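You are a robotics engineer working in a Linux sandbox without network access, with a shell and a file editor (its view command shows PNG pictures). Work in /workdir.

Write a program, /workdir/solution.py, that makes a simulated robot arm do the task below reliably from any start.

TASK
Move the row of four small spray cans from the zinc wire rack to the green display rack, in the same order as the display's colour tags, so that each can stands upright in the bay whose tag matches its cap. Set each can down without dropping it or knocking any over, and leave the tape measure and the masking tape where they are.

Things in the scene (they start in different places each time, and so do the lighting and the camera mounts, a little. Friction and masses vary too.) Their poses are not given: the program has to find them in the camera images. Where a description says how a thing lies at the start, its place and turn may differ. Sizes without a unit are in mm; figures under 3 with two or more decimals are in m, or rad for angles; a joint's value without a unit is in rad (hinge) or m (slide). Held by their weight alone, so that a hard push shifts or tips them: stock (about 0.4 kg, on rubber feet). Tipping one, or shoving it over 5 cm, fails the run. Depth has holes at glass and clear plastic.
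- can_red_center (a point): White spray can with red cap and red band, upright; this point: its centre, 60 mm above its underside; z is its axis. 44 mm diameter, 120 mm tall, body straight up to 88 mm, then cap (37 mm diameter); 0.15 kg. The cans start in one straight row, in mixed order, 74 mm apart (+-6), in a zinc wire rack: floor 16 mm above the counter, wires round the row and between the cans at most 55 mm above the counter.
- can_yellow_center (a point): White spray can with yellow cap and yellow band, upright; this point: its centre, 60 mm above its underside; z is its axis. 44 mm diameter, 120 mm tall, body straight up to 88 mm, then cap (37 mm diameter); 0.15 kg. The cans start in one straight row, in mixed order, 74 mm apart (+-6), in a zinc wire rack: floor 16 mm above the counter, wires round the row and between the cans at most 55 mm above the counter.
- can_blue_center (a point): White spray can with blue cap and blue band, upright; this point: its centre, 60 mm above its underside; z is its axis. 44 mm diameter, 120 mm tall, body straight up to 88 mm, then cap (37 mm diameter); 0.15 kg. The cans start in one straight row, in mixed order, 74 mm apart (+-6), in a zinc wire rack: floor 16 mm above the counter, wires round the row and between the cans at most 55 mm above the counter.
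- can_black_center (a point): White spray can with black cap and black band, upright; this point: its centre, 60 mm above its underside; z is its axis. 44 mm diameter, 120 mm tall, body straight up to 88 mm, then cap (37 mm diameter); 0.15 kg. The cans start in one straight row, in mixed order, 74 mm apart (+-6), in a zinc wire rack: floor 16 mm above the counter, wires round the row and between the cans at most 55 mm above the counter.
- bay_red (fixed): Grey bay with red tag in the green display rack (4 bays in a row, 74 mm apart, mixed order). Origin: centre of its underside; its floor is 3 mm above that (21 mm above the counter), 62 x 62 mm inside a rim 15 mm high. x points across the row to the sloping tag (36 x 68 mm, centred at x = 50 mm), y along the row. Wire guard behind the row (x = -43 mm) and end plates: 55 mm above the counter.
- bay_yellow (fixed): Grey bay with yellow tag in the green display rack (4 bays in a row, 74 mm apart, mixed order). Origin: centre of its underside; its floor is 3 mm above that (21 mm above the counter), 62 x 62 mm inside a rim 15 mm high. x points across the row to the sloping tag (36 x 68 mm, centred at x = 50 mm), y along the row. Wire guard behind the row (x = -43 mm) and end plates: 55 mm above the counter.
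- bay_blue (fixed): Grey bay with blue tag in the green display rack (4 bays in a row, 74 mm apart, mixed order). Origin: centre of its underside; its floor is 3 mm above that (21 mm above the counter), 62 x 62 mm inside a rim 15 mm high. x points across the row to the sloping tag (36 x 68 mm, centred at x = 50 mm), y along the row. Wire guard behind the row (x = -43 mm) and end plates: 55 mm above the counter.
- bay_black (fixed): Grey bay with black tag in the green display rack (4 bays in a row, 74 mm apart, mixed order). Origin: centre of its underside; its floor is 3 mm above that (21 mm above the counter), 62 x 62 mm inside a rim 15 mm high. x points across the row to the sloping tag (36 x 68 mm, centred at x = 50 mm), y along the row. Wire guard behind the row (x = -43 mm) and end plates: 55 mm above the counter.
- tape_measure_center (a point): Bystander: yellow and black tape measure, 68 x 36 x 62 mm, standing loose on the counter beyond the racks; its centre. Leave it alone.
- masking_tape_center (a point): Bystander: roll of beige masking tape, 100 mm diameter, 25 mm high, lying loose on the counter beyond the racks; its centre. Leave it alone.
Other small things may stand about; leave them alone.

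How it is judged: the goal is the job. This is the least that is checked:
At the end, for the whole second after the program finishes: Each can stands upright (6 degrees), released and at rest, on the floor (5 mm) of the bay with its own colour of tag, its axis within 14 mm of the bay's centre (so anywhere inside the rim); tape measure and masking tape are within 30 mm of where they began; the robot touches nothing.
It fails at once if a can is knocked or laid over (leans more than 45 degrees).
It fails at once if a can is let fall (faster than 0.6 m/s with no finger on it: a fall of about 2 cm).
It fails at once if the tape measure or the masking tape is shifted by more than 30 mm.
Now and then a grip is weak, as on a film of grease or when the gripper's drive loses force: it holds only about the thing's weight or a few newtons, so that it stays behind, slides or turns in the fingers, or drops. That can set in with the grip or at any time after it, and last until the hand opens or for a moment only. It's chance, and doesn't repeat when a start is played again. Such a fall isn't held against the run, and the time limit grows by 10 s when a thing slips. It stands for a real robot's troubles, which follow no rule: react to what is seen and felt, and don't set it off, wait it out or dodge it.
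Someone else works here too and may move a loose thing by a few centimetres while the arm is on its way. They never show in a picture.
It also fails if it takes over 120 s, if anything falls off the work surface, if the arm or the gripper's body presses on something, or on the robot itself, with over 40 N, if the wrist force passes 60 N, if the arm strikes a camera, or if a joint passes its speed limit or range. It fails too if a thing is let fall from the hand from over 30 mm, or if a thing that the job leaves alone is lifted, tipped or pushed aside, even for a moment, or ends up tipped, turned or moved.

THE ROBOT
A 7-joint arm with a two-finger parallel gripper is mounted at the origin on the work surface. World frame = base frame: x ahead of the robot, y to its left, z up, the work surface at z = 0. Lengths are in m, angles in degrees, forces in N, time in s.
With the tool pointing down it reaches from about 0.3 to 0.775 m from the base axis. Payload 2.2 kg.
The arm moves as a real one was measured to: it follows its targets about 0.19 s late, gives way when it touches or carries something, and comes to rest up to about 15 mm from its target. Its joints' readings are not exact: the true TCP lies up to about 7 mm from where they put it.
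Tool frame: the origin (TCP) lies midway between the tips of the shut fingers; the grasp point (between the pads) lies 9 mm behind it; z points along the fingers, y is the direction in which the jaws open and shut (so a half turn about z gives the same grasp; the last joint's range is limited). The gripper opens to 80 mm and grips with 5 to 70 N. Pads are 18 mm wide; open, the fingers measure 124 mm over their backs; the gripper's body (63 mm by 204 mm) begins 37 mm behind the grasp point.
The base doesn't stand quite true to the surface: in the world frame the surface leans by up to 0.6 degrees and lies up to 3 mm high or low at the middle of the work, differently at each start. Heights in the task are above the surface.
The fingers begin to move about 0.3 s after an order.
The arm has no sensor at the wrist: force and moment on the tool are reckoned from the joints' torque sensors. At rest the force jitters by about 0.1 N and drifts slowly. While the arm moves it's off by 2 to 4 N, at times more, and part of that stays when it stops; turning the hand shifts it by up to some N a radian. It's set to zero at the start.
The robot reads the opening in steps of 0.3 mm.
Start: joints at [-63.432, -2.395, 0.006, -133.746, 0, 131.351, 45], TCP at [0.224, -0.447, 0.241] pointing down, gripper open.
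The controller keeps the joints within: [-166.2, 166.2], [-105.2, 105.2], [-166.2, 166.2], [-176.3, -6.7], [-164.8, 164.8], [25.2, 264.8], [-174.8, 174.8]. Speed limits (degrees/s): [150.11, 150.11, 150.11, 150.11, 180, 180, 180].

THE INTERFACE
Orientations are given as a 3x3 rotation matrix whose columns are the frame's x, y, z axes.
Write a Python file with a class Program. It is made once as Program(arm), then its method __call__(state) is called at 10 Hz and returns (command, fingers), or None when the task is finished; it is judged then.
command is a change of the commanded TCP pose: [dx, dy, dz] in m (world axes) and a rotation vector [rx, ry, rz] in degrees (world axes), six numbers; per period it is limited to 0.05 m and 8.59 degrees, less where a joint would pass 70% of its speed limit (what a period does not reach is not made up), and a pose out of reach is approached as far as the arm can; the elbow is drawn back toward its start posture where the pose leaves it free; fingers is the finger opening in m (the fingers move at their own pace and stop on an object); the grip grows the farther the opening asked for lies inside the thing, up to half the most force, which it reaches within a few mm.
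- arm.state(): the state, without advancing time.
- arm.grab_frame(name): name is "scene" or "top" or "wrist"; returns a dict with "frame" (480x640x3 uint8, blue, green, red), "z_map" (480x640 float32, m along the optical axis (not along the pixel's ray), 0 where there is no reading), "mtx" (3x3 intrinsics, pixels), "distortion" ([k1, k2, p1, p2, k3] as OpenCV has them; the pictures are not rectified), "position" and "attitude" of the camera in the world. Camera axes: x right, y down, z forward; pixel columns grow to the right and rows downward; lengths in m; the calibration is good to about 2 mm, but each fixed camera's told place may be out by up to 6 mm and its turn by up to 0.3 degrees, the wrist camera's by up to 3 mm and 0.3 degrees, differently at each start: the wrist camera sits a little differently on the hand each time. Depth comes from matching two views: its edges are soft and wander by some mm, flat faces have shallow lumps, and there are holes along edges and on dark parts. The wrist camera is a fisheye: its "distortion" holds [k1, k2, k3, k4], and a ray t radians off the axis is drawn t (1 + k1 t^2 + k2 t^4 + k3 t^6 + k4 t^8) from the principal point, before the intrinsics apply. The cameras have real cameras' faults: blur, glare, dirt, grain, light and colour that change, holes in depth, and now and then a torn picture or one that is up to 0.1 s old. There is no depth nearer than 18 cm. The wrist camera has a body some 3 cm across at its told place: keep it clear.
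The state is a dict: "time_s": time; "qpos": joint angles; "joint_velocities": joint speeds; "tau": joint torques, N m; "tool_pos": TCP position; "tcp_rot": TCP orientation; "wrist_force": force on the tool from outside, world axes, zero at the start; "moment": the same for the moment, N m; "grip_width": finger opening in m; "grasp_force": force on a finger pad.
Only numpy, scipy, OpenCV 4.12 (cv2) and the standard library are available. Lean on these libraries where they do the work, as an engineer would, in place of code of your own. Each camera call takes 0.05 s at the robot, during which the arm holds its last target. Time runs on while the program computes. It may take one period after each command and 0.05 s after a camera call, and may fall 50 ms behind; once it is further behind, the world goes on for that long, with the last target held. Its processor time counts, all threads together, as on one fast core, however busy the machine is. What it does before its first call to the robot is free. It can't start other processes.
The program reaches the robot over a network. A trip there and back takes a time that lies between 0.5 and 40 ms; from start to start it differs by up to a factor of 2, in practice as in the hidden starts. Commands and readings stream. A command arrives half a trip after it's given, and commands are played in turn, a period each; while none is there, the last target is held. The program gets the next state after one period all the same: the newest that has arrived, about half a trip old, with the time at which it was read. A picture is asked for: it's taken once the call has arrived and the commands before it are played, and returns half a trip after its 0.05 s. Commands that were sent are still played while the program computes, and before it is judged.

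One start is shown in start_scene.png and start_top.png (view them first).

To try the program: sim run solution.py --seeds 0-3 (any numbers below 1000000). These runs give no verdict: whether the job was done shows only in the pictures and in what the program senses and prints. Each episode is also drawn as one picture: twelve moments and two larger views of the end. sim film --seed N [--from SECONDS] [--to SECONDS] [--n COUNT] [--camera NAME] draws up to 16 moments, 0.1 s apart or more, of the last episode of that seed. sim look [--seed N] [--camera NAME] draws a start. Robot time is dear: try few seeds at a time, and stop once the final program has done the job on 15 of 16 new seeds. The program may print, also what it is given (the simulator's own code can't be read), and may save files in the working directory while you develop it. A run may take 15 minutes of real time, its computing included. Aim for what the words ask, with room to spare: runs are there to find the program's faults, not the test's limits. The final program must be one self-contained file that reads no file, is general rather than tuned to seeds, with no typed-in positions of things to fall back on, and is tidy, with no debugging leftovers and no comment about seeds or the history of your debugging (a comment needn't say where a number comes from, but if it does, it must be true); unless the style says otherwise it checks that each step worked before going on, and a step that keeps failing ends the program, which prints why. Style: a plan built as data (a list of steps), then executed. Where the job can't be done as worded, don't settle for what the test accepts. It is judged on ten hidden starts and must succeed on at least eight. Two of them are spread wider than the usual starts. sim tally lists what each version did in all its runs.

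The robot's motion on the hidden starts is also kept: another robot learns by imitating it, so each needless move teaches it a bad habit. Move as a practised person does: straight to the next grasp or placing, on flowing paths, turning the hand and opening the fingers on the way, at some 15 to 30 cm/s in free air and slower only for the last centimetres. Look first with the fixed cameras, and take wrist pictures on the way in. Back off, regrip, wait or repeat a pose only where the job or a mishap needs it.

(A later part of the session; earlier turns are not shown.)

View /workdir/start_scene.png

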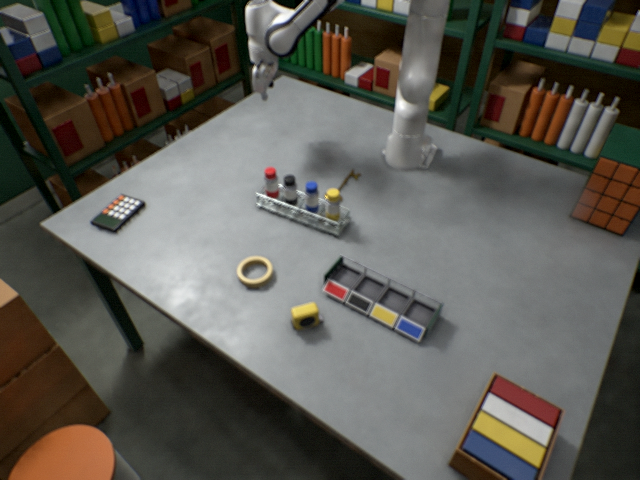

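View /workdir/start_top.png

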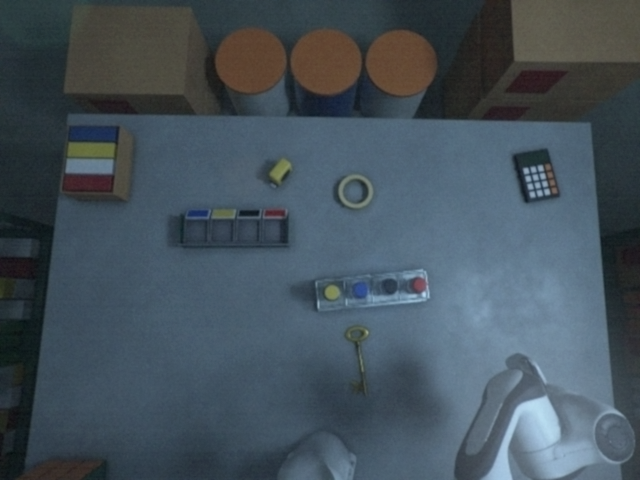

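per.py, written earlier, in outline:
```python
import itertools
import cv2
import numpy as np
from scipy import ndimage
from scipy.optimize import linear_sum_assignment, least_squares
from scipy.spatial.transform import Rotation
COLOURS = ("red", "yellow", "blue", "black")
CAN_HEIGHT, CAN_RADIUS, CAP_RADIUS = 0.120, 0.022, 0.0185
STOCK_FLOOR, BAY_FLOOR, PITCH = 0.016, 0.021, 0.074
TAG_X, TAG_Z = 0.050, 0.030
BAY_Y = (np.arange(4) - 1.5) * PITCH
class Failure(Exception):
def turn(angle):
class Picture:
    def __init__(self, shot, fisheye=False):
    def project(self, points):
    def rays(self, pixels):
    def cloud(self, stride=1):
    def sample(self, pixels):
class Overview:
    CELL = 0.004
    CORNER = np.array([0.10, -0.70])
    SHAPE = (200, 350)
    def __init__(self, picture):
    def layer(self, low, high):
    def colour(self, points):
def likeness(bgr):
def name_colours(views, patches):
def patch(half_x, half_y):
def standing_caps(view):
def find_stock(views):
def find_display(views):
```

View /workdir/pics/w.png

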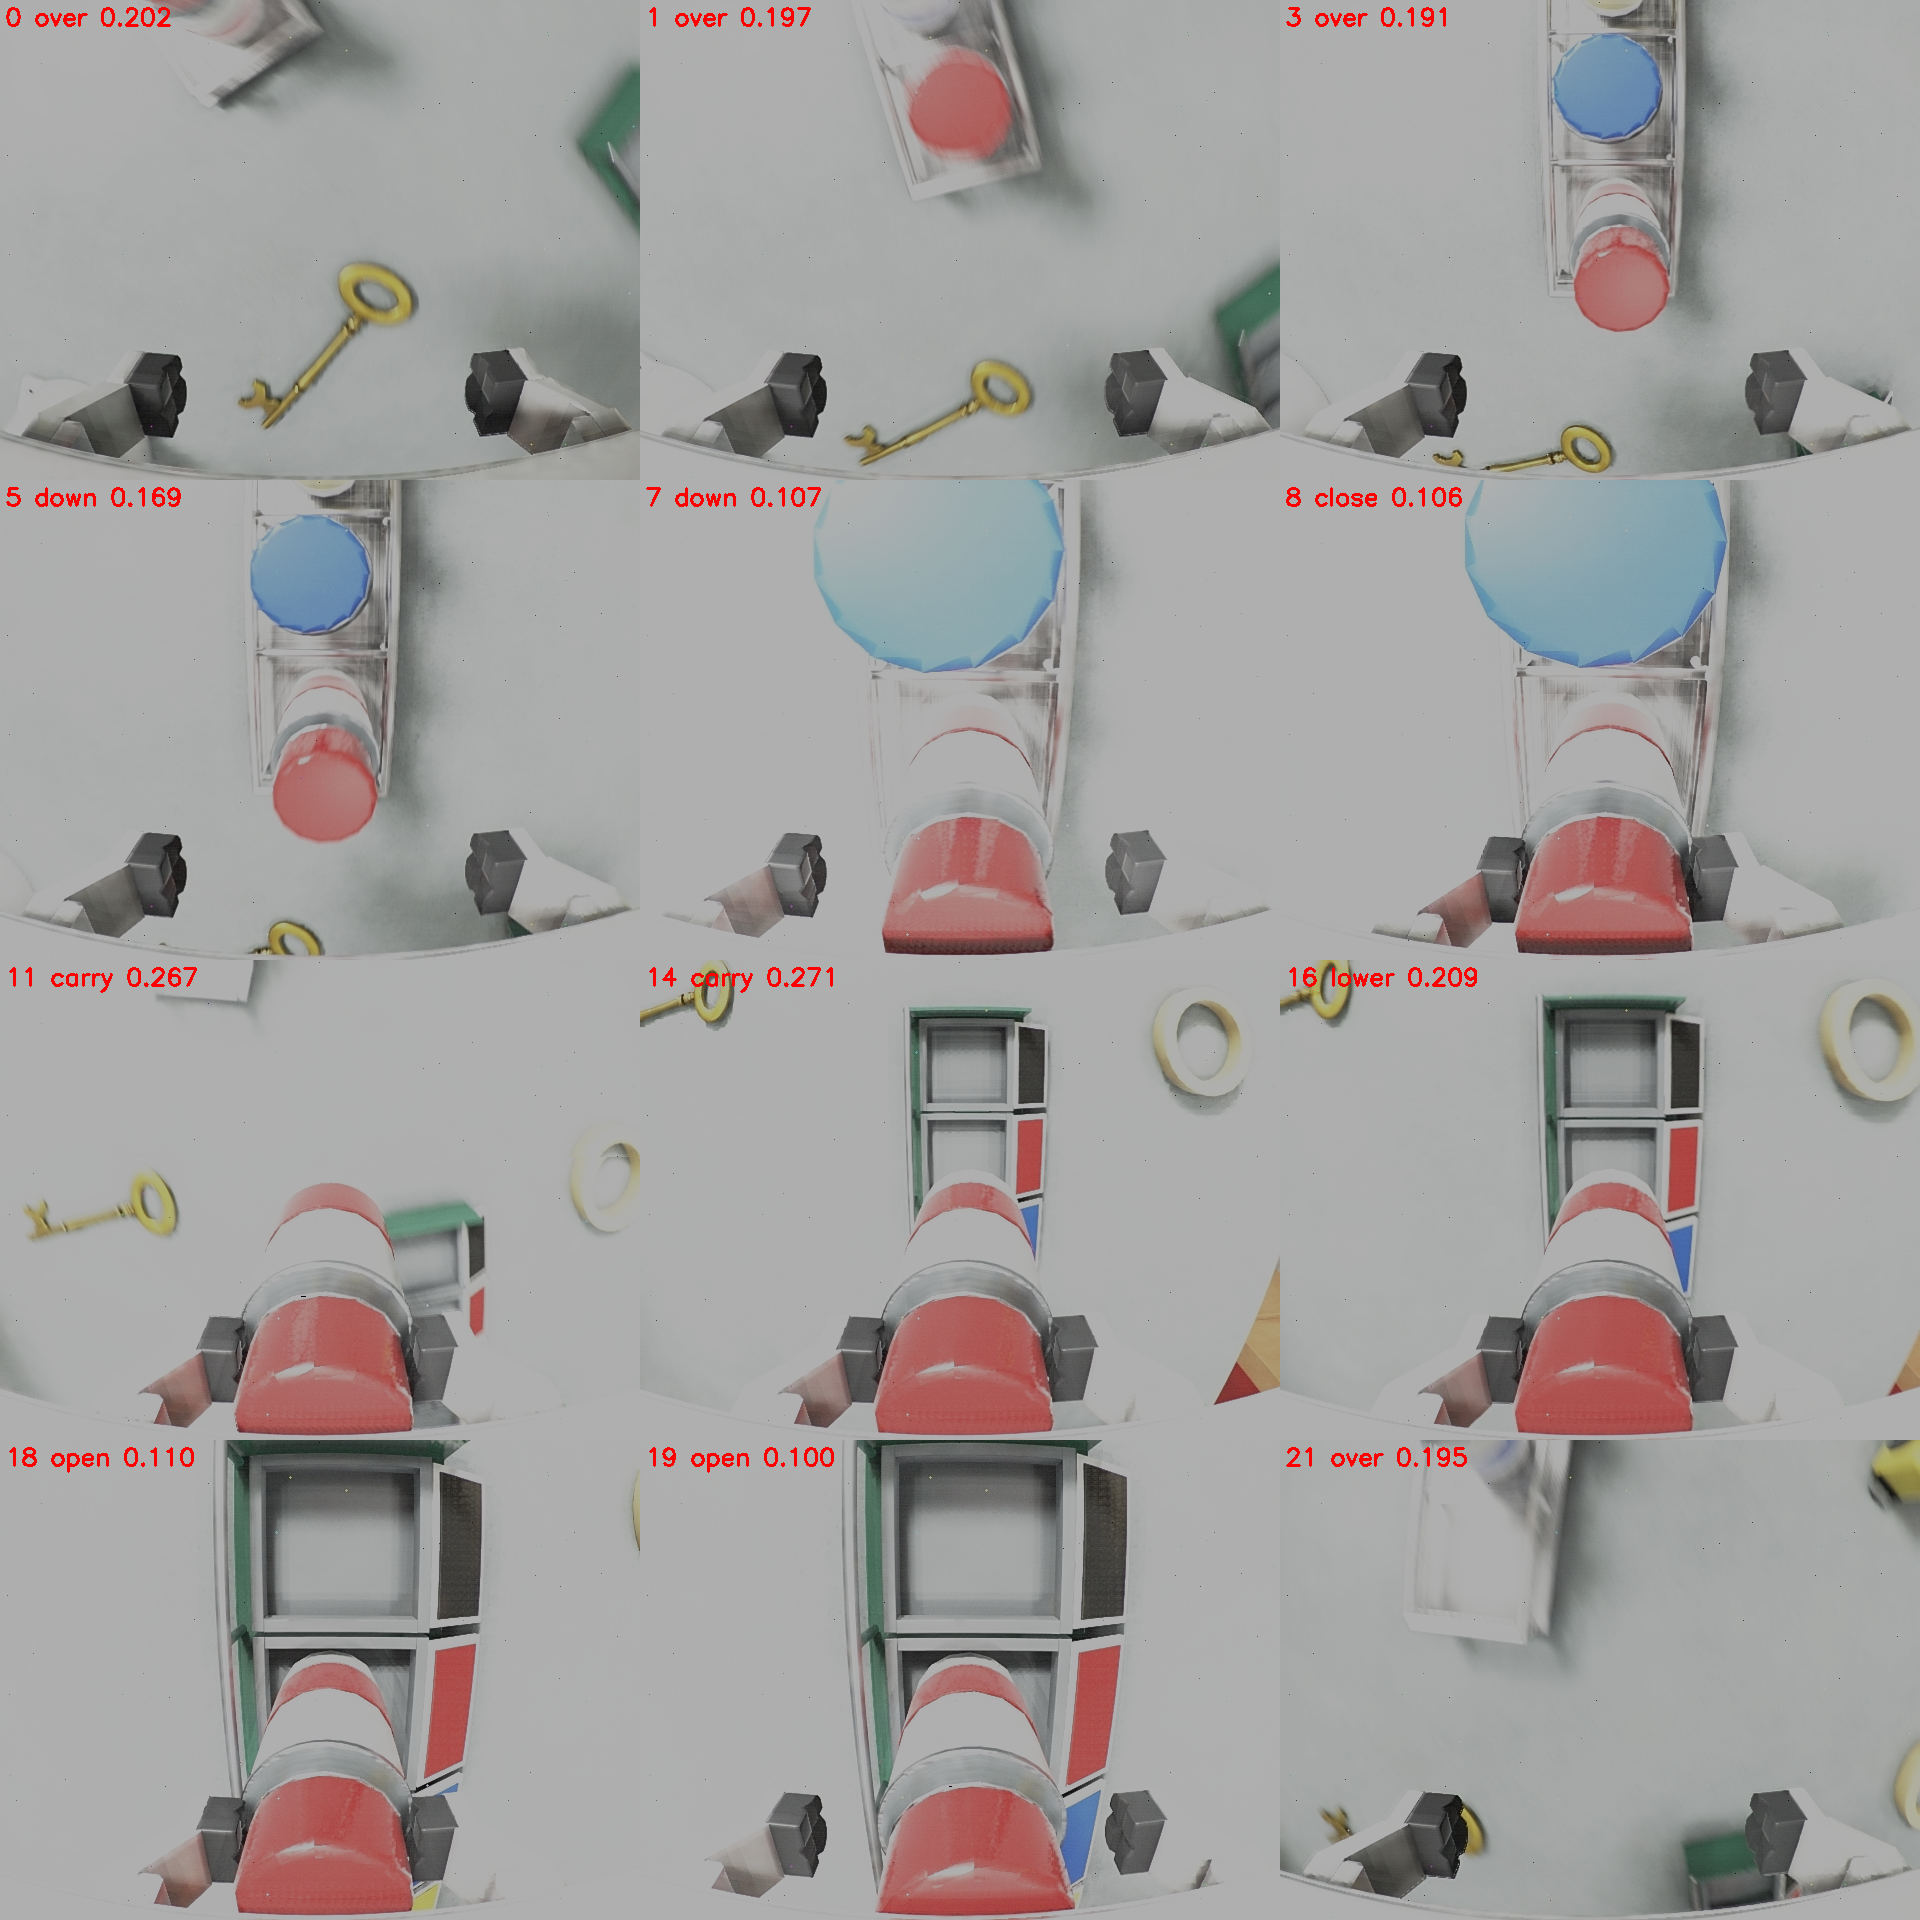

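```bash
cd /workdir; cat > v4.py <<'E'
from per import *
import pickle
np.set_printoptions(precision=1,suppress=True,linewidth=200)
for e in (0,1):
  log,shots=pickle.load(open(f'data/e{e}.pkl','rb'))
  for a,b in zip(log,log[1:]):
    if a[0]!=b[0] and a[0][1] in('close','set'): print(a[0],a[1]['tool_pos']*1e3,(a[1]['tool_pos']-a[2])*1e3,a[1]['grip_width'],a[1]['grasp_force'])
  for k,(ph,s0,f,s1) in enumerate(shots):
    p=Picture(f,True);P,C=p.cloud(8);B=np.c_[P[:,:2]-s1['tool_pos'][:2],np.ones(len(P))];pl=np.array([0,0,np.median(P[:,2])])
    for band in(.01,.004,.003):
        m=(abs(B@pl-P[:,2])<band)&(np.hypot(B[:,0],B[:,1])<.3);pl=np.linalg.lstsq(B[m],P[m,2],rcond=None)[0]
    print(k,ph,'%.3f'%p.origin[2],pl*1e3,m.sum(),np.median(C[m],0))
    if k in(14,15,17,18):
        P,C=p.cloud(1);c=COLOURS.index(ph[0]);m=(likeness(C/175.)[:,c]>.2)&(P[:,2]<.05)&(np.linalg.norm(P[:,:2]-s1['tool_pos'][:2]-[.05,0],axis=1)<.04)
        Q=P[m];print('   tag',Q.mean(0)*1e3,np.linalg.svd(Q-Q.mean(0),full_matrices=False)[2][2]*100)
ims=[shots[i][2]['frame'] for i in(3,8,14,17,20,24)]
cv2.imwrite('pics/w.png',np.vstack([np.hstack(ims[i:i+3]) for i in (0,3)]))
for i in range(8):
    im=pickle.load(open(f'data/s{i}.pkl','rb'))['wrist'][0]['frame'];ims.append(im[320:])
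cv2.imwrite('pics/f.png',np.vstack([np.hstack(ims[i:i+2]) for i in (6,8,10,12)]))
E
python3 v4.py
```

View /workdir/pics/w.png

View /workdir/pics/f.png

```text
('red', 'close') [411.6 119.1 105.7] [ 1.7 -1.3 -3.8] 0.042614 34.97742377221584
('red', 'set') [ 577.5 -234.6  109.9] [-2.2  2.2 14.8] 0.042614 34.95718114078045
('blue', 'close') [426.5 194.5 110. ] [-4.1 -3.5  1.6] 0.039468 53.33776262967149
('blue', 'set') [ 585.  -310.5  113.6] [-2.   2.1 14.3] 0.039468 53.65205096604768
('yellow', 'close') [444.4 261.2 107.1] [ 2.7 -1.3 -5. ] 0.043186 18.870767019689083
('yellow', 'set') [ 589.5 -382.6  108. ] [-1.6  2.1 13.5] 0.043186 18.86910721208551
('black', 'close') [466.3 334.7 106.7] [ 1.1 -3.  -4.3] 0.0429 34.994898587465286
('black', 'set') [ 572.2 -159.7  109. ] [-1.8  1.6 15.6] 0.0429 34.99634429812431
0 ('red', 'over') 0.294 [ 2.8 -3.8  7.3] 3575 [168. 169. 166.]
1 ('red', 'over') 0.289 [ 4.1 -3.6  7.7] 3455 [170. 170. 168.]
2 ('red', 'over') 0.285 [ 5.1 -3.2  7.9] 3331 [174. 174. 174.]
3 ('red', 'over') 0.283 [ 5.5 -3.1  8.1] 3265 [171. 172. 170.]
4 ('red', 'down') 0.282 [ 5.5 -3.1  8. ] 3268 [171. 172. 170.]
5 ('red', 'down') 0.267 [ 5.5 -2.6  7.9] 3229 [172. 173. 171.]
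6 ('red', 'down') 0.221 [ 5.4 -0.6  7.6] 2814 [173. 174. 173.]
7 ('red', 'down') 0.200 [ 5.  -0.   7.4] 1936 [175. 175. 175.]
8 ('red', 'close') 0.198 [5.4 0.1 7.4] 1901 [175. 175. 175.]
9 ('red', 'lift') 0.198 [5.2 0.5 7.4] 1898 [173. 174. 173.]
10 ('red', 'lift') 0.311 [ 6.7 -3.7  8.3] 2706 [170. 171. 170.]
11 ('red', 'carry') 0.359 [ 1.5 -9.4  8. ] 2491 [175. 175. 174.]
12 ('red', 'carry') 0.358 [ -0.2 -10.8   7.8] 2452 [170. 171. 170.]
13 ('red', 'carry') 0.356 [ -2.1 -11.9   7.7] 2310 [171. 172. 171.]
14 ('red', 'carry') 0.362 [ -2.6 -12.7   7.7] 2243 [173. 174. 173.]
   tag [ 632.8 -236.1   31.5] [-58.7  -6.2 -80.7]
15 ('red', 'lower') 0.364 [ -3.  -12.5   7.7] 2238 [171. 172. 170.]
   tag [ 632.6 -235.8   32. ] [-59.9  -6.4 -79.8]
16 ('red', 'lower') 0.315 [ -2.6 -12.1   7.4] 2510 [172. 173. 172.]
17 ('red', 'lower') 0.252 [ -1.9 -11.1   7.1] 2620 [173. 174. 173.]
   tag [ 633.6 -232.9   31.3] [-58.2  -5.4 -81.1]
18 ('red', 'open') 0.203 [ -1.7 -10.    6.5] 2027 [174. 174. 174.]
   tag [ 636.7 -237.5   29.3] [-57.4  -5.6 -81.7]
19 ('red', 'open') 0.193 [ -1.2 -10.4   6.5] 1513 [174. 174. 174.]
20 ('red', 'up') 0.229 [ -1.5 -10.4   7. ] 2504 [174. 174. 174.]
21 ('blue', 'over') 0.288 [ 4.3 -6.1  7.8] 3414 [165.  167.5 165. ]
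22 ('blue', 'over') 0.288 [ 6.2 -4.4  8.2] 3209 [169. 170. 168.]
23 ('blue', 'over') 0.288 [ 7.3 -2.8  8.5] 3171 [173. 173. 173.]
24 ('blue', 'over') 0.285 [ 7.8 -1.8  8.6] 3144 [170. 170. 169.]
25 ('blue', 'down') 0.282 [ 7.7 -2.1  8.7] 3151 [163. 165. 162.]
26 ('blue', 'down') 0.268 [ 7.3 -1.1  8.5] 3135 [170. 170. 168.]
27 ('blue', 'down') 0.221 [6.5 0.5 8.2] 2715 [175. 175. 174.]
28 ('blue', 'down') 0.202 [6.5 0.9 8. ] 2015 [168. 170. 167.]
29 ('blue', 'close') 0.202 [6.3 1.2 8.1] 2057 [169. 170. 168.]
('yellow', 'close') [ 454.3 -384.9  106.9] [ 1.5 -0.9 -2.7] 0.042042 34.999001920223236
('yellow', 'set') [549.8 429.3 125.8] [-1.4 -5.1  6.6] 0.042042 34.98456358909607
('red', 'close') [ 483.4 -316.7  106.3] [ 1.5  0.7 -5. ] 0.041756 34.991781413555145
('red', 'set') [548.  206.6 109.9] [-1.3 -4.4 13.9] 0.041756 34.98273879289627
('black', 'close') [ 503.9 -246.9  107.3] [ 2.2 -0.6 -3.6] 0.039182 92.83286648453213
('black', 'set') [548.5 357.1 123.7] [-1.2 -4.2 15.1] 0.039182 92.5106835574843
('blue', 'close') [ 526.3 -171.4  107.6] [ 2.7 -0.9 -4.6] 0.03861 35.05759357060015
('blue', 'set') [548.8 282.6 123.9] [-1.  -2.9 21. ] 0.036036 63.97161672444781
0 ('yellow', 'over') 0.301 [-13.8 -14.8   5. ] 3408 [59. 56. 53.]
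1 ('yellow', 'over') 0.292 [-13.  -16.    4.7] 3314 [74. 71. 67.]
2 ('yellow', 'over') 0.285 [-12.2 -16.7   4.6] 3257 [76. 73. 69.]
3 ('yellow', 'over') 0.283 [-12.  -16.9   4.6] 3263 [77. 73. 70.]
4 ('yellow', 'down') 0.282 [-12.1 -17.    4.7] 3260 [79. 74. 71.]
5 ('yellow', 'down') 0.267 [-12.1 -16.8   4.6] 3226 [77. 73. 70.]
6 ('yellow', 'down') 0.221 [-11.4 -16.6   4.7] 2840 [79. 76. 71.]
7 ('yellow', 'down') 0.201 [-10.9 -16.1   4.8] 2149 [77. 74. 70.]
8 ('yellow', 'close') 0.199 [-11.  -16.    4.7] 2062 [76. 72. 68.]
9 ('yellow', 'lift') 0.199 [-10.8 -15.7   4.7] 2068 [77.  73.  69.5]
10 ('yellow', 'lift') 0.313 [-12.5 -17.6   4.7] 2720 [81. 76. 73.]
11 ('yellow', 'carry') 0.360 [  6.6 -10.2   3.6] 2212 [90. 86. 81.]
12 ('yellow', 'carry') 0.359 [ 7.8 -9.1  3.8] 2418 [89. 85. 81.]
13 ('yellow', 'carry') 0.358 [ 8.6 -8.7  4. ] 2514 [87. 84. 79.]
14 ('yellow', 'carry') 0.362 [ 9.  -8.3  4.1] 2498 [89. 84. 80.]
   tag [616.5 419.4  30.2] [55.3 -2.9 83.3]
15 ('yellow', 'lower') 0.365 [ 8.8 -8.4  4.1] 2485 [89. 84. 80.]
   tag [616.6 420.2  29.9] [55.8 -2.8 83. ]
16 ('yellow', 'lower') 0.313 [ 8.5 -8.5  4.2] 2871 [89. 85. 81.]
17 ('yellow', 'lower') 0.251 [ 7.9 -7.6  4.4] 3168 [102.  97.  93.]
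   tag [614.7 421.   29.8] [56.1 -1.3 82.8]
18 ('yellow', 'open') 0.214 [ 6.9 -7.4  4.3] 3088 [97. 92. 88.]
   tag [613.8 421.   29.8] [56.2 -2.5 82.7]
19 ('yellow', 'open') 0.210 [ 6.9 -7.3  4.4] 2895 [94. 89. 85.]
20 ('yellow', 'up') 0.241 [ 7.  -7.3  4.4] 3220 [92. 87. 83.]
21 ('red', 'over') 0.293 [ -7.4 -15.3   4. ] 3103 [89. 84. 80.]
22 ('red', 'over') 0.291 [ -8.8 -15.3   4.2] 2973 [88. 84. 80.]
23 ('red', 'over') 0.290 [-10.1 -15.6   4.3] 3072 [94. 90. 86.]
24 ('red', 'over') 0.284 [-10.2 -15.8   4.4] 3110 [86. 82. 78.]
25 ('red', 'down') 0.280 [-10.4 -16.    4.4] 3103 [79. 75. 71.]
26 ('red', 'down') 0.265 [-10.3 -15.8   4.3] 3088 [95. 92. 87.]
27 ('red', 'down') 0.218 [ -9.5 -15.1   4.4] 2754 [92. 88. 84.]
28 ('red', 'down') 0.199 [ -9.5 -15.2   4.4] 2075 [93. 89. 84.]
29 ('red', 'close') 0.199 [ -9.5 -15.2   4.4] 2123 [94. 89. 84.]
```

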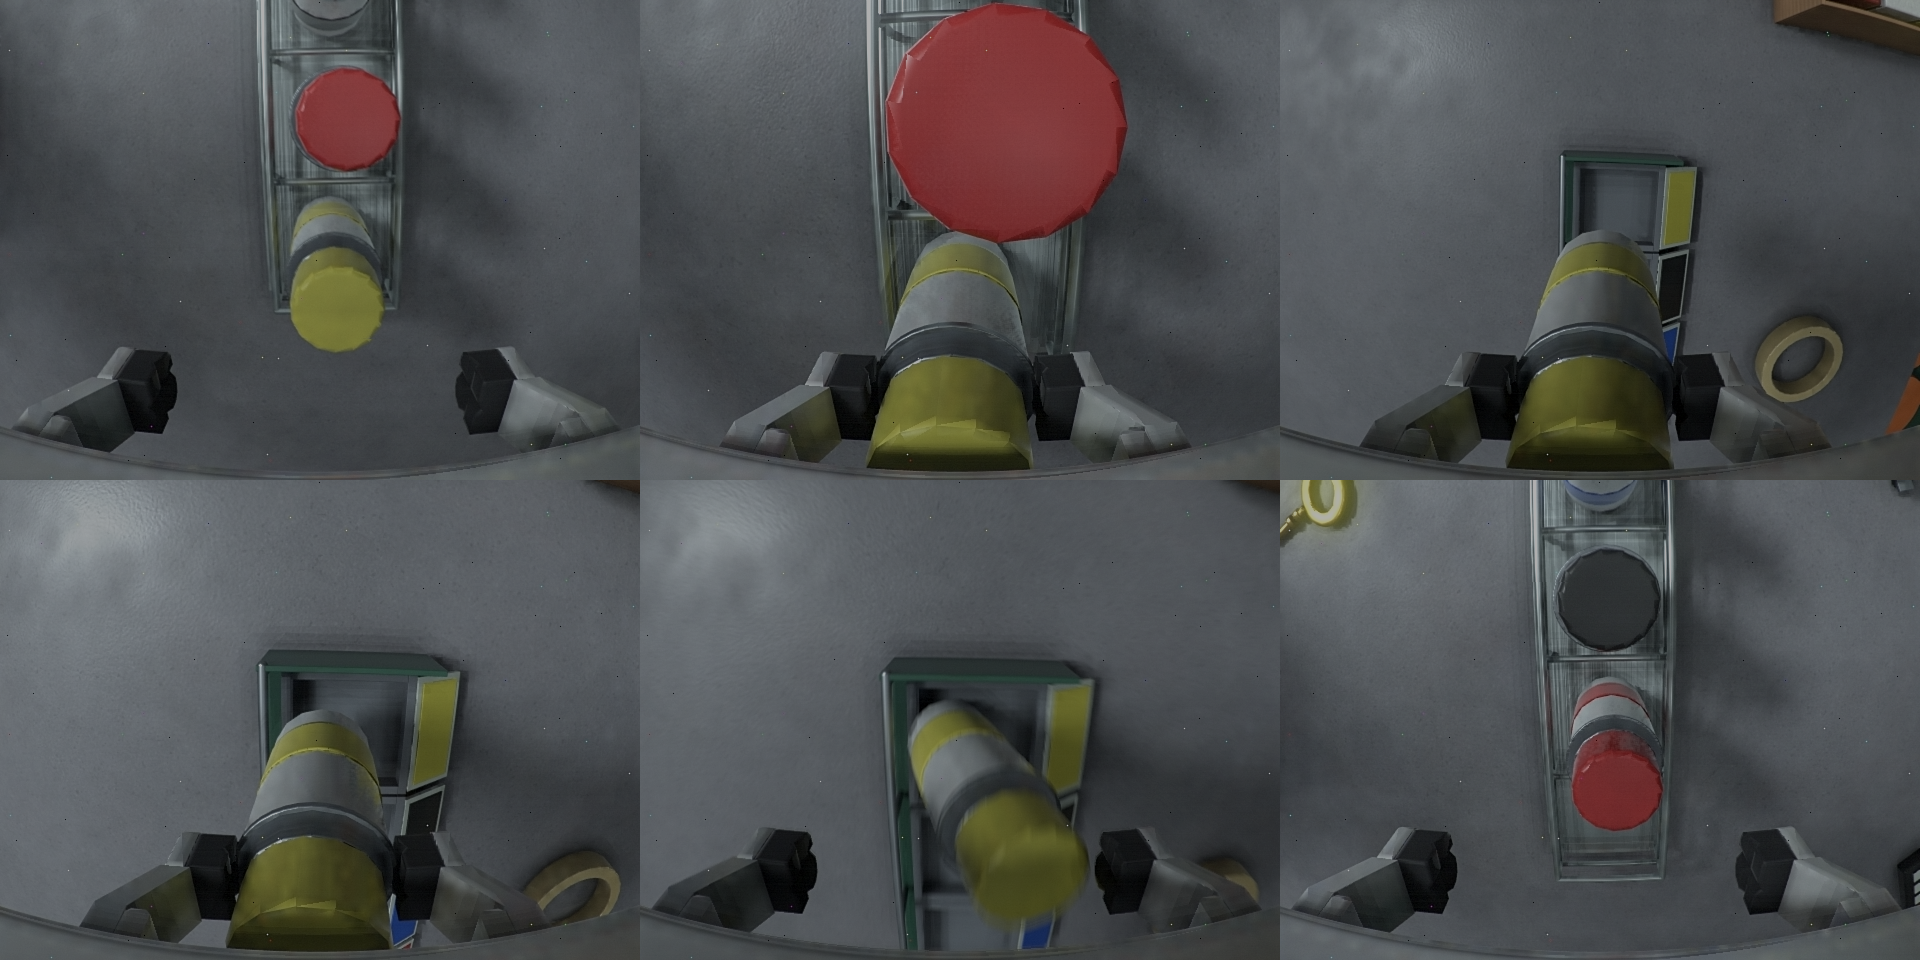

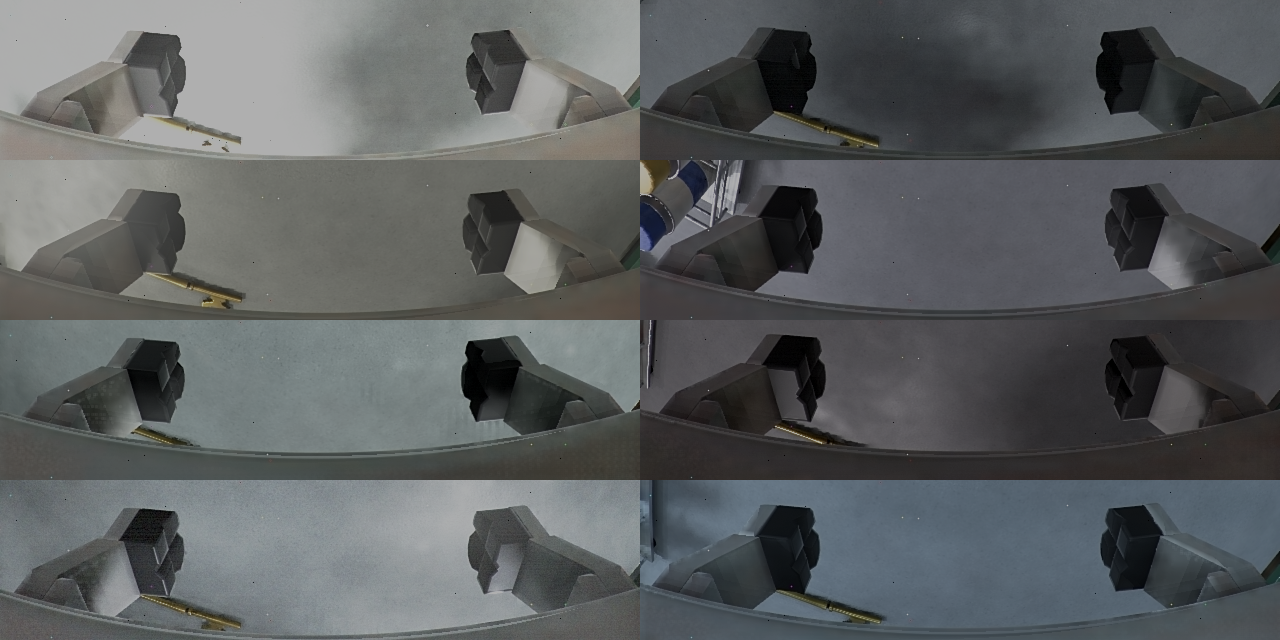

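```bash
cd /workdir; cat > wr.py <<'E'
from per import *
UP = np.array([0.0, 0.0, 1.0])
CAP_SPAN=[0.096,0.118]; BAND_SPAN=[0.02,0.05]; TAG=[0.014,0.030,np.radians(35),0.025]
def unit(v):
    return v / np.maximum(np.linalg.norm(v, axis=-1, keepdims=True), 1e-9)

def can_outline(base, axis, eye):
    sight = eye - base
    sight = sight - (sight @ axis)[..., None] * axis
    facing = unit(sight)[..., None, :]
    graze = np.arccos(np.minimum(CAP_RADIUS / np.linalg.norm(sight, axis=-1, keepdims=True), 1))
    pieces = []
    def add(angles, radius, heights, sign=1, straight=False):
        radial = np.cos(angles)[..., None] * facing + np.sin(angles)[..., None] * np.cross(axis, facing)
        points = base[..., None, :] + radius * radial + np.reshape(heights, (-1, 1)) * axis
        pieces.append((points, sign * radial, np.broadcast_to(axis, radial.shape) if straight else np.cross(axis, radial)))
    add(np.pi + (np.pi - graze) * np.linspace(-1, 1, 18), CAP_RADIUS, CAP_SPAN[1])
    add(graze * np.linspace(-0.9, 0.9, 10), CAP_RADIUS, CAP_SPAN[0])
    for side in (-1, 1):
        add(side * graze * np.ones(4), CAP_RADIUS, np.linspace(*CAP_SPAN, 7)[1:5], straight=True)
    add(graze * np.linspace(-0.8, 0.8, 9), CAN_RADIUS, BAND_SPAN[0])
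    add(graze * np.linspace(-0.8, 0.8, 9), CAN_RADIUS, BAND_SPAN[1], sign=-1)
    return [np.concatenate(part, axis=-2) for part in zip(*pieces)]

def tag_outline(bay, heading):
    frame = turn(heading)
    down, along = frame @ [np.cos(TAG[2]), 0, -np.sin(TAG[2])], frame[:, 1]
    points, outward, tangent = [], [], []
    for normal, half, run, length, count in ((down, TAG[0], along, TAG[1], 12), (along, TAG[1], down, TAG[0], 8)):
        for sign, share in itertools.product((-1, 1), np.linspace(-0.8, 0.8, count)):
            points.append(sign * half * normal + share * length * run)
            outward.append(sign * normal)
            tangent.append(run)
    return bay[..., None, :] + frame @ [TAG_X, 0, TAG[3]] + np.array(points), np.array(outward), np.array(tangent)

class Closeup(Picture):
    def __init__(self, shot):
        super().__init__(shot, fisheye=True)
        points, colours = self.cloud(8)
        near = (np.linalg.norm(points[:, :2] - self.origin[:2], axis=1) < 0.35) & (np.abs(points[:, 2]) < 0.04)
        points=points[near]
        basis = np.c_[points[:, :2], np.ones(len(points))]
        self.plane = np.array([0, 0, np.median(points[:, 2])])
        for band in (0.012, 0.006, 0.004):
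            flat = np.abs(points[:, 2] - basis @ self.plane) < band
            self.plane = np.linalg.lstsq(basis[flat], points[flat, 2], rcond=None)[0]
        self.grey=np.median(colours[near][flat],axis=0)
        self.image=cv2.GaussianBlur(self.image,(0,0),1.0)
    def counter(self,xy): return self.plane@[xy[0],xy[1],1]
    def tint(self, pixels, colour):
        bgr = self.sample(pixels) / self.grey
        scores = likeness(bgr)
        if colour != "black":
            return scores[..., COLOURS.index(colour)].clip(0)
        return -0.4 * np.log(bgr.max(-1) + 0.1) - scores[..., :3].max(-1).clip(0)
    def edges(self, outline):
        points, outward, tangent = outline
        pixels = self.project(points)
        normals = unit(self.project(points + 1e-4 * tangent) - pixels)[..., ::-1] * [1, -1]
        normals *= np.sign(np.sum(normals * (self.project(points + 1e-4 * outward) - pixels), -1, keepdims=True))
        return pixels, normals
    def visible(self,pixels):
        return np.all((pixels > 12) & (pixels < (628, 445)), -1)
    def search(self, colour, outline, guess, radius):
        steps = np.arange(-radius, radius + 1e-6, 0.003)
        places = guess + np.stack(np.meshgrid(steps, steps, 0.0), -1).reshape(-1, 3)
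        points, outward, _ = outline(places)
        inner, outer = (self.project((points + side * 0.002 * outward)[:, ::2]) for side in (-1, 1))
        contrast = np.tanh((self.tint(inner, colour) - self.tint(outer, colour)) / 0.1) * self.visible(outer)
        return places[np.argmax(contrast.sum(1))]
    def fit(self, colour, outline, start, prior, spread, reaches=(12, 5)):
        x = np.array(start, float)
        for reach in reaches:
            pixels, normals = self.edges(outline(x))
            offsets = np.arange(-reach - 1.5, reach + 1.6, 0.5)
            profile = self.tint(pixels[:, None] + offsets[:, None] * normals[:, None], colour)
            drop = profile[:, :-6] - profile[:, 6:]
            found = pixels + offsets[3:-3][drop.argmax(1), None] * normals
            good = (drop.max(1) > 0.04) & self.visible(pixels)
            def misfit(x):
                return np.sum((self.project(outline(x)[0]) - found) * normals, -1)[good]
            x = least_squares(lambda x: np.r_[misfit(x), (x - prior) / spread], x, x_scale=spread, loss="cauchy", f_scale=reach / 4, max_nfev=8).x
        self.dbg=(self.project(outline(x)[0]),found[good],misfit(x))
        return x, np.sum(np.abs(misfit(x)) < 2) / len(pixels)
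    def draw(self,txt):
        im=self.image.copy()
        for p in self.dbg[0]: cv2.circle(im,tuple(np.round(p).astype(int).tolist()),3,(0,255,0),1)
        for p in self.dbg[1]: cv2.circle(im,tuple(np.round(p).astype(int).tolist()),1,(255,0,255),-1)
        cv2.putText(im,txt,(5,25),0,.7,(0,0,255),2);return im
E
cat > t2.py <<'E'
from wr import *
import pickle,time
np.set_printoptions(precision=1,suppress=True,linewidth=200)
ims=[]
for e in (0,1):
  log,shots=pickle.load(open(f'data/e{e}.pkl','rb'))
  hd=(0.087,-0.017)[e]
  for k,(ph,s0,f,s1) in enumerate(shots):
    t=time.process_time();p=Closeup(f);c=ph[0]
    g=[l[4] for l in log if l[0]==ph][-1].copy();g[2]=p.counter(g)
    if ph[1] in('over','down','close'):
        g[2]+=.016;o=lambda b:can_outline(b,UP,p.origin)
        s=p.search(c,o,g,.06);x,q=p.fit(c,o,s,s,np.array([.01,.01,.002]))
        print(k,ph,x*1e3,'%.1f q%.2f t%.3f'%((x[2]-g[2])*1e3,q,time.process_time()-t))
        if k in(3,8): ims.append(p.draw(str(k)))
        if k in(3,7,8,24,29):
            u=unit((p.origin-x)*[1,1,0]);z=np.arange(0,.085,.0005);pr=p.tint(p.project(x+u*.022+z[:,None]*UP),c);d=pr[4:]-pr[:-4];print('     band',z[2+d.argmax()],z[2+d.argmin()])
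    if ph[1] in('carry','lower','open'):
        o=lambda b:tag_outline(b,hd)
        s=p.search(c,o,g,.024);x,q=p.fit(c,o,s,s,np.array([.01,.01,.002]))
        print(k,ph,'TAG',x*1e3,'%.1f q%.2f t%.3f'%((x[2]-g[2])*1e3,q,time.process_time()-t))
        if k==17: ims.append(p.draw(str(k)))
        T=TAG[:]
        def o2(v):
            TAG[:2]=v[2:4];return tag_outline(np.r_[v[:2],g[2]],hd)
        v=np.r_[x[:2],T[:2]];v,q=p.fit(c,o2,v,v,np.full(4,.01));TAG[:]=T;print('      size',v*1e3,q)
cv2.imwrite('pics/w.png',np.vstack([np.hstack(ims[i:i+3]) for i in (0,3)]))
E
python3 t2.py
```

View /workdir/pics/w.png

```text
0 ('red', 'over') [414.5 117.4  23. ] 0.1 q0.06 t0.073
1 ('red', 'over') [416.5 117.3  23.6] 0.0 q0.19 t0.048
2 ('red', 'over') [415.1 115.4  16.1] -7.9 q0.46 t0.053
3 ('red', 'over') [415.1 116.6  19.9] -4.2 q0.76 t0.056
     band 0.018000000000000002 0.0465
4 ('red', 'down') [414.9 116.7  20. ] -4.1 q0.78 t0.050
5 ('red', 'down') [414.9 116.9  20.3] -3.6 q0.76 t0.050
6 ('red', 'down') [414.8 117.3  21.2] -2.4 q0.52 t0.056
7 ('red', 'down') [414.  115.6  16.8] -6.6 q0.35 t0.054
     band 0.04 0.044
8 ('red', 'close') [412.1 119.8  22.8] -0.6 q0.54 t0.049
     band 0.044 0.048
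11 ('red', 'carry') TAG [ 607.2 -278.2  -35.9] -45.5 q0.85 t0.020
      size [ 591.5 -277.4    8.9   32. ] 0.275
12 ('red', 'carry') TAG [ 591.6 -251.9  -19.5] -28.1 q1.00 t0.018
      size [ 582.9 -238.8   13.3   27.6] 0.975
13 ('red', 'carry') TAG [ 586.7 -244.7   -8.1] -15.9 q1.00 t0.019
      size [ 583.  -240.2   13.6   28.5] 1.0
14 ('red', 'carry') TAG [ 583.3 -241.2    5.7] -2.0 q1.00 t0.017
      size [ 583.  -240.7   13.7   29.8] 1.0
15 ('red', 'lower') TAG [ 583.  -241.1    6.9] -0.8 q1.00 t0.016
      size [ 582.9 -240.8   13.9   29.9] 1.0
16 ('red', 'lower') TAG [ 584.4 -240.6    2.1] -5.3 q1.00 t0.016
      size [ 583.3 -239.3   13.5   29.5] 1.0
17 ('red', 'lower') TAG [ 584.1 -237.9    7.2] 0.2 q1.00 t0.017
      size [ 584.2 -237.9   14.2   30. ] 1.0
18 ('red', 'open') TAG [ 584.1 -236.4    7.3] 0.7 q1.00 t0.015
      size [ 584.4 -236.6   14.4   30. ] 1.0
19 ('red', 'open') TAG [ 584.1 -236.     7.4] 0.9 q1.00 t0.014
      size [ 584.5 -236.4   14.4   30.1] 1.0
21 ('blue', 'over') [451.5 170.5  22.7] 0.0 q0.00 t0.036
22 ('blue', 'over') [423.5 190.3   7.8] -16.0 q0.26 t0.054
23 ('blue', 'over') [427.4 190.5  20. ] -4.5 q0.44 t0.053
24 ('blue', 'over') [427.9 189.4  20.2] -4.5 q0.69 t0.048
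     band 0.019 0.0475
25 ('blue', 'down') [428.  189.6  20.6] -4.1 q0.80 t0.048
26 ('blue', 'down') [427.7 190.2  17.2] -7.3 q0.74 t0.048
27 ('blue', 'down') [427.4 190.   21.8] -2.4 q0.39 t0.053
28 ('blue', 'down') [427.6 191.8  22.7] -1.3 q0.54 t0.051
29 ('blue', 'close') [424.9 194.5  25.6] 1.5 q0.46 t0.054
     band 0.0225 0.049
0 ('yellow', 'over') [ 453.3 -389.9   29.5] 9.7 q0.56 t0.058
1 ('yellow', 'over') [ 453.3 -391.8   23.8] 3.6 q0.57 t0.048
2 ('yellow', 'over') [ 453.3 -393.4   21.2] 0.6 q0.85 t0.050
3 ('yellow', 'over') [ 453.2 -394.2   20.7] 0.1 q0.78 t0.049
     band 0.024 0.0525
4 ('yellow', 'down') [ 453.3 -394.7   19.3] -1.3 q0.83 t0.056
5 ('yellow', 'down') [ 453.3 -394.3   20.2] -0.4 q0.81 t0.051
6 ('yellow', 'down') [ 453.8 -394.2   17. ] -3.7 q0.54 t0.055
7 ('yellow', 'down') [ 454.1 -393.9   18. ] -2.8 q0.50 t0.051
     band 0.021 0.0505
8 ('yellow', 'close') [ 448.7 -392.3   18.2] -2.6 q0.54 t0.050
     band 0.02 0.05
11 ('yellow', 'carry') TAG [565.1 416.6  11.8] 9.1 q0.93 t0.018
      size [567.6 417.2  15.7  30.9] 0.975
12 ('yellow', 'carry') TAG [565.8 415.    9.2] 5.7 q0.97 t0.019
      size [567.4 414.2  15.4  30.3] 1.0
13 ('yellow', 'carry') TAG [565.  416.3  13.4] 9.4 q0.93 t0.016
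      size [567.4 414.2  15.7  30.5] 1.0
14 ('yellow', 'carry') TAG [565.3 416.3  12.8] 8.7 q1.00 t0.016
      size [567.3 414.3  15.5  30.5] 1.0
15 ('yellow', 'lower') TAG [565.6 415.7  11.1] 6.9 q0.95 t0.016
      size [567.2 414.   15.5  30.5] 1.0
16 ('yellow', 'lower') TAG [564.9 416.9  10. ] 5.8 q0.85 t0.017
      size [566.5 415.   15.6  30.7] 0.975
17 ('yellow', 'lower') TAG [563.5 418.1   9.4] 5.0 q0.90 t0.015
      size [565.3 416.4  15.6  30.5] 1.0
18 ('yellow', 'open') TAG [562.9 418.7   8.1] 3.7 q0.95 t0.018
      size [564.6 417.2  15.6  30.4] 1.0
19 ('yellow', 'open') TAG [562.6 419.2   9.1] 4.8 q0.93 t0.017
      size [564.4 417.3  15.6  30.5] 1.0
21 ('red', 'over') [ 479.9 -332.1   21.8] 0.1 q0.24 t0.050
22 ('red', 'over') [ 479.6 -334.1   19. ] -1.9 q0.76 t0.049
23 ('red', 'over') [ 479.8 -328.2   18.2] -2.2 q0.91 t0.050
24 ('red', 'over') [ 479.9 -328.4   16.8] -3.6 q0.93 t0.053
     band 0.021 0.0505
25 ('red', 'down') [ 479.8 -328.    17.7] -2.6 q0.94 t0.047
26 ('red', 'down') [ 479.9 -328.7   14.1] -6.2 q0.91 t0.052
27 ('red', 'down') [ 480.5 -326.7   19.1] -1.3 q0.80 t0.050
28 ('red', 'down') [ 480.7 -326.4   19.1] -1.3 q0.65 t0.049
29 ('red', 'close') [ 477.  -325.2   19.2] -1.2 q0.65 t0.046
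     band 0.021500000000000002 0.0495
```

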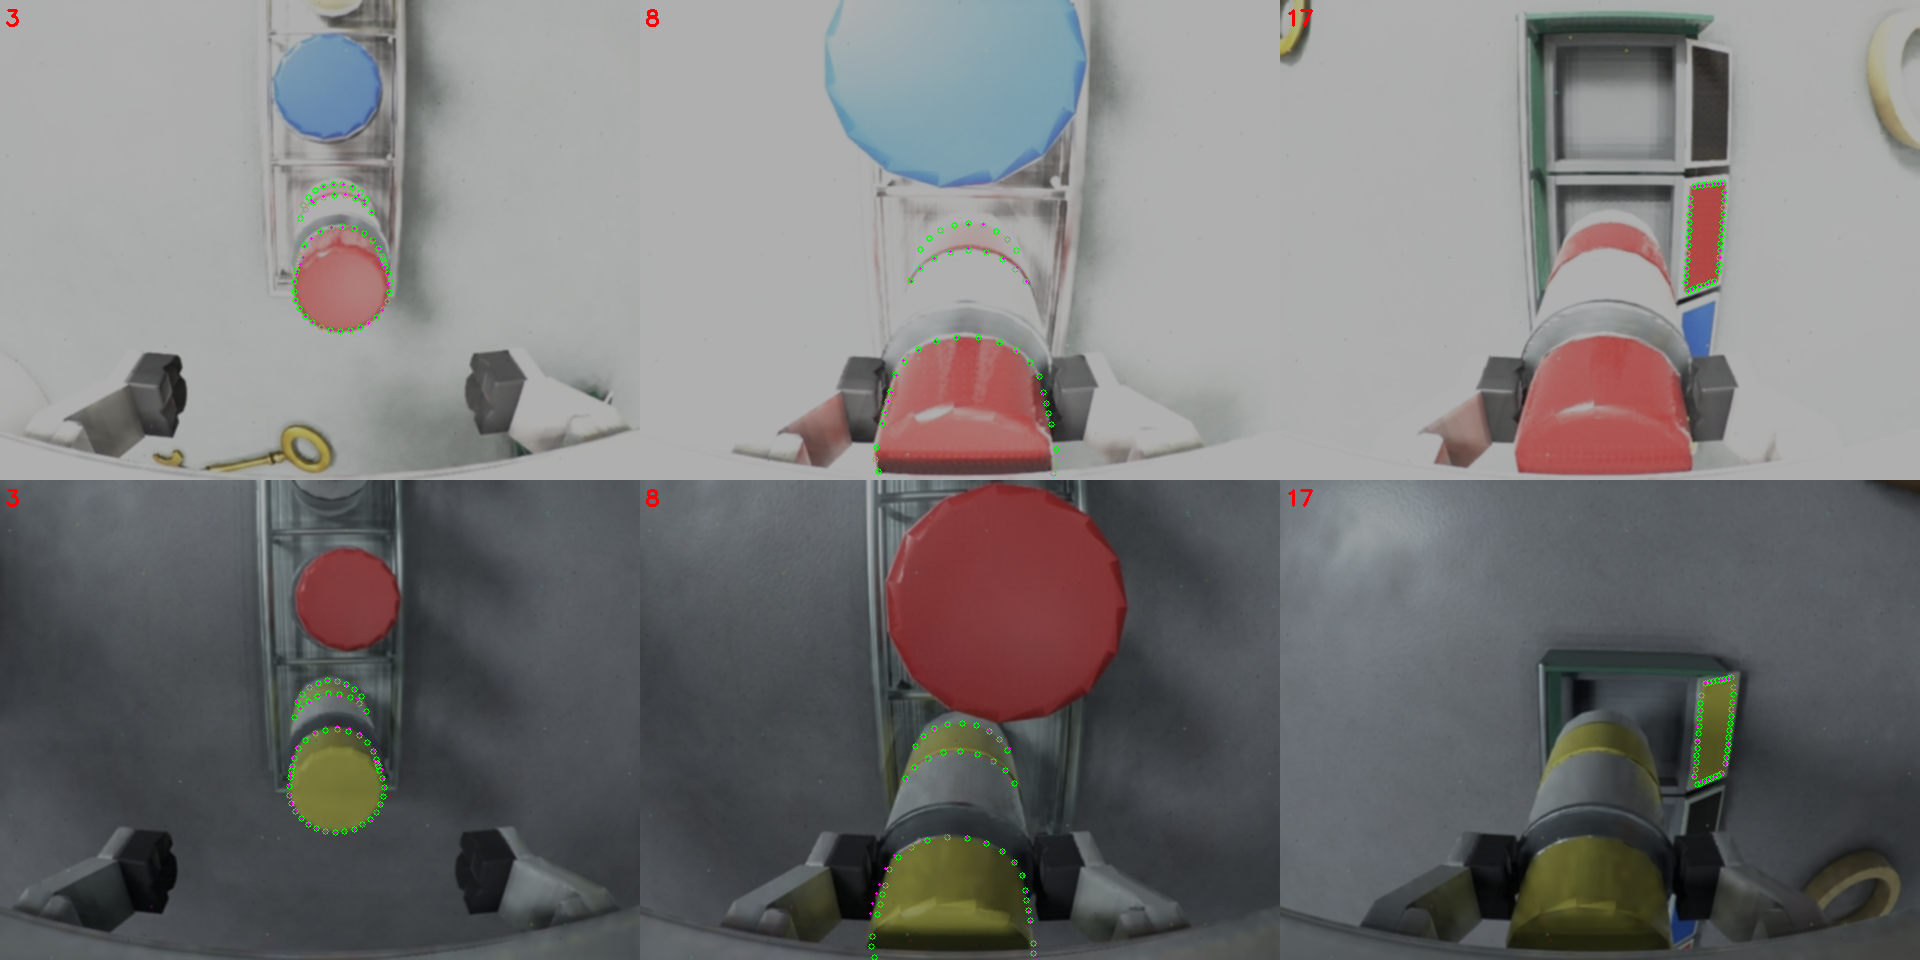

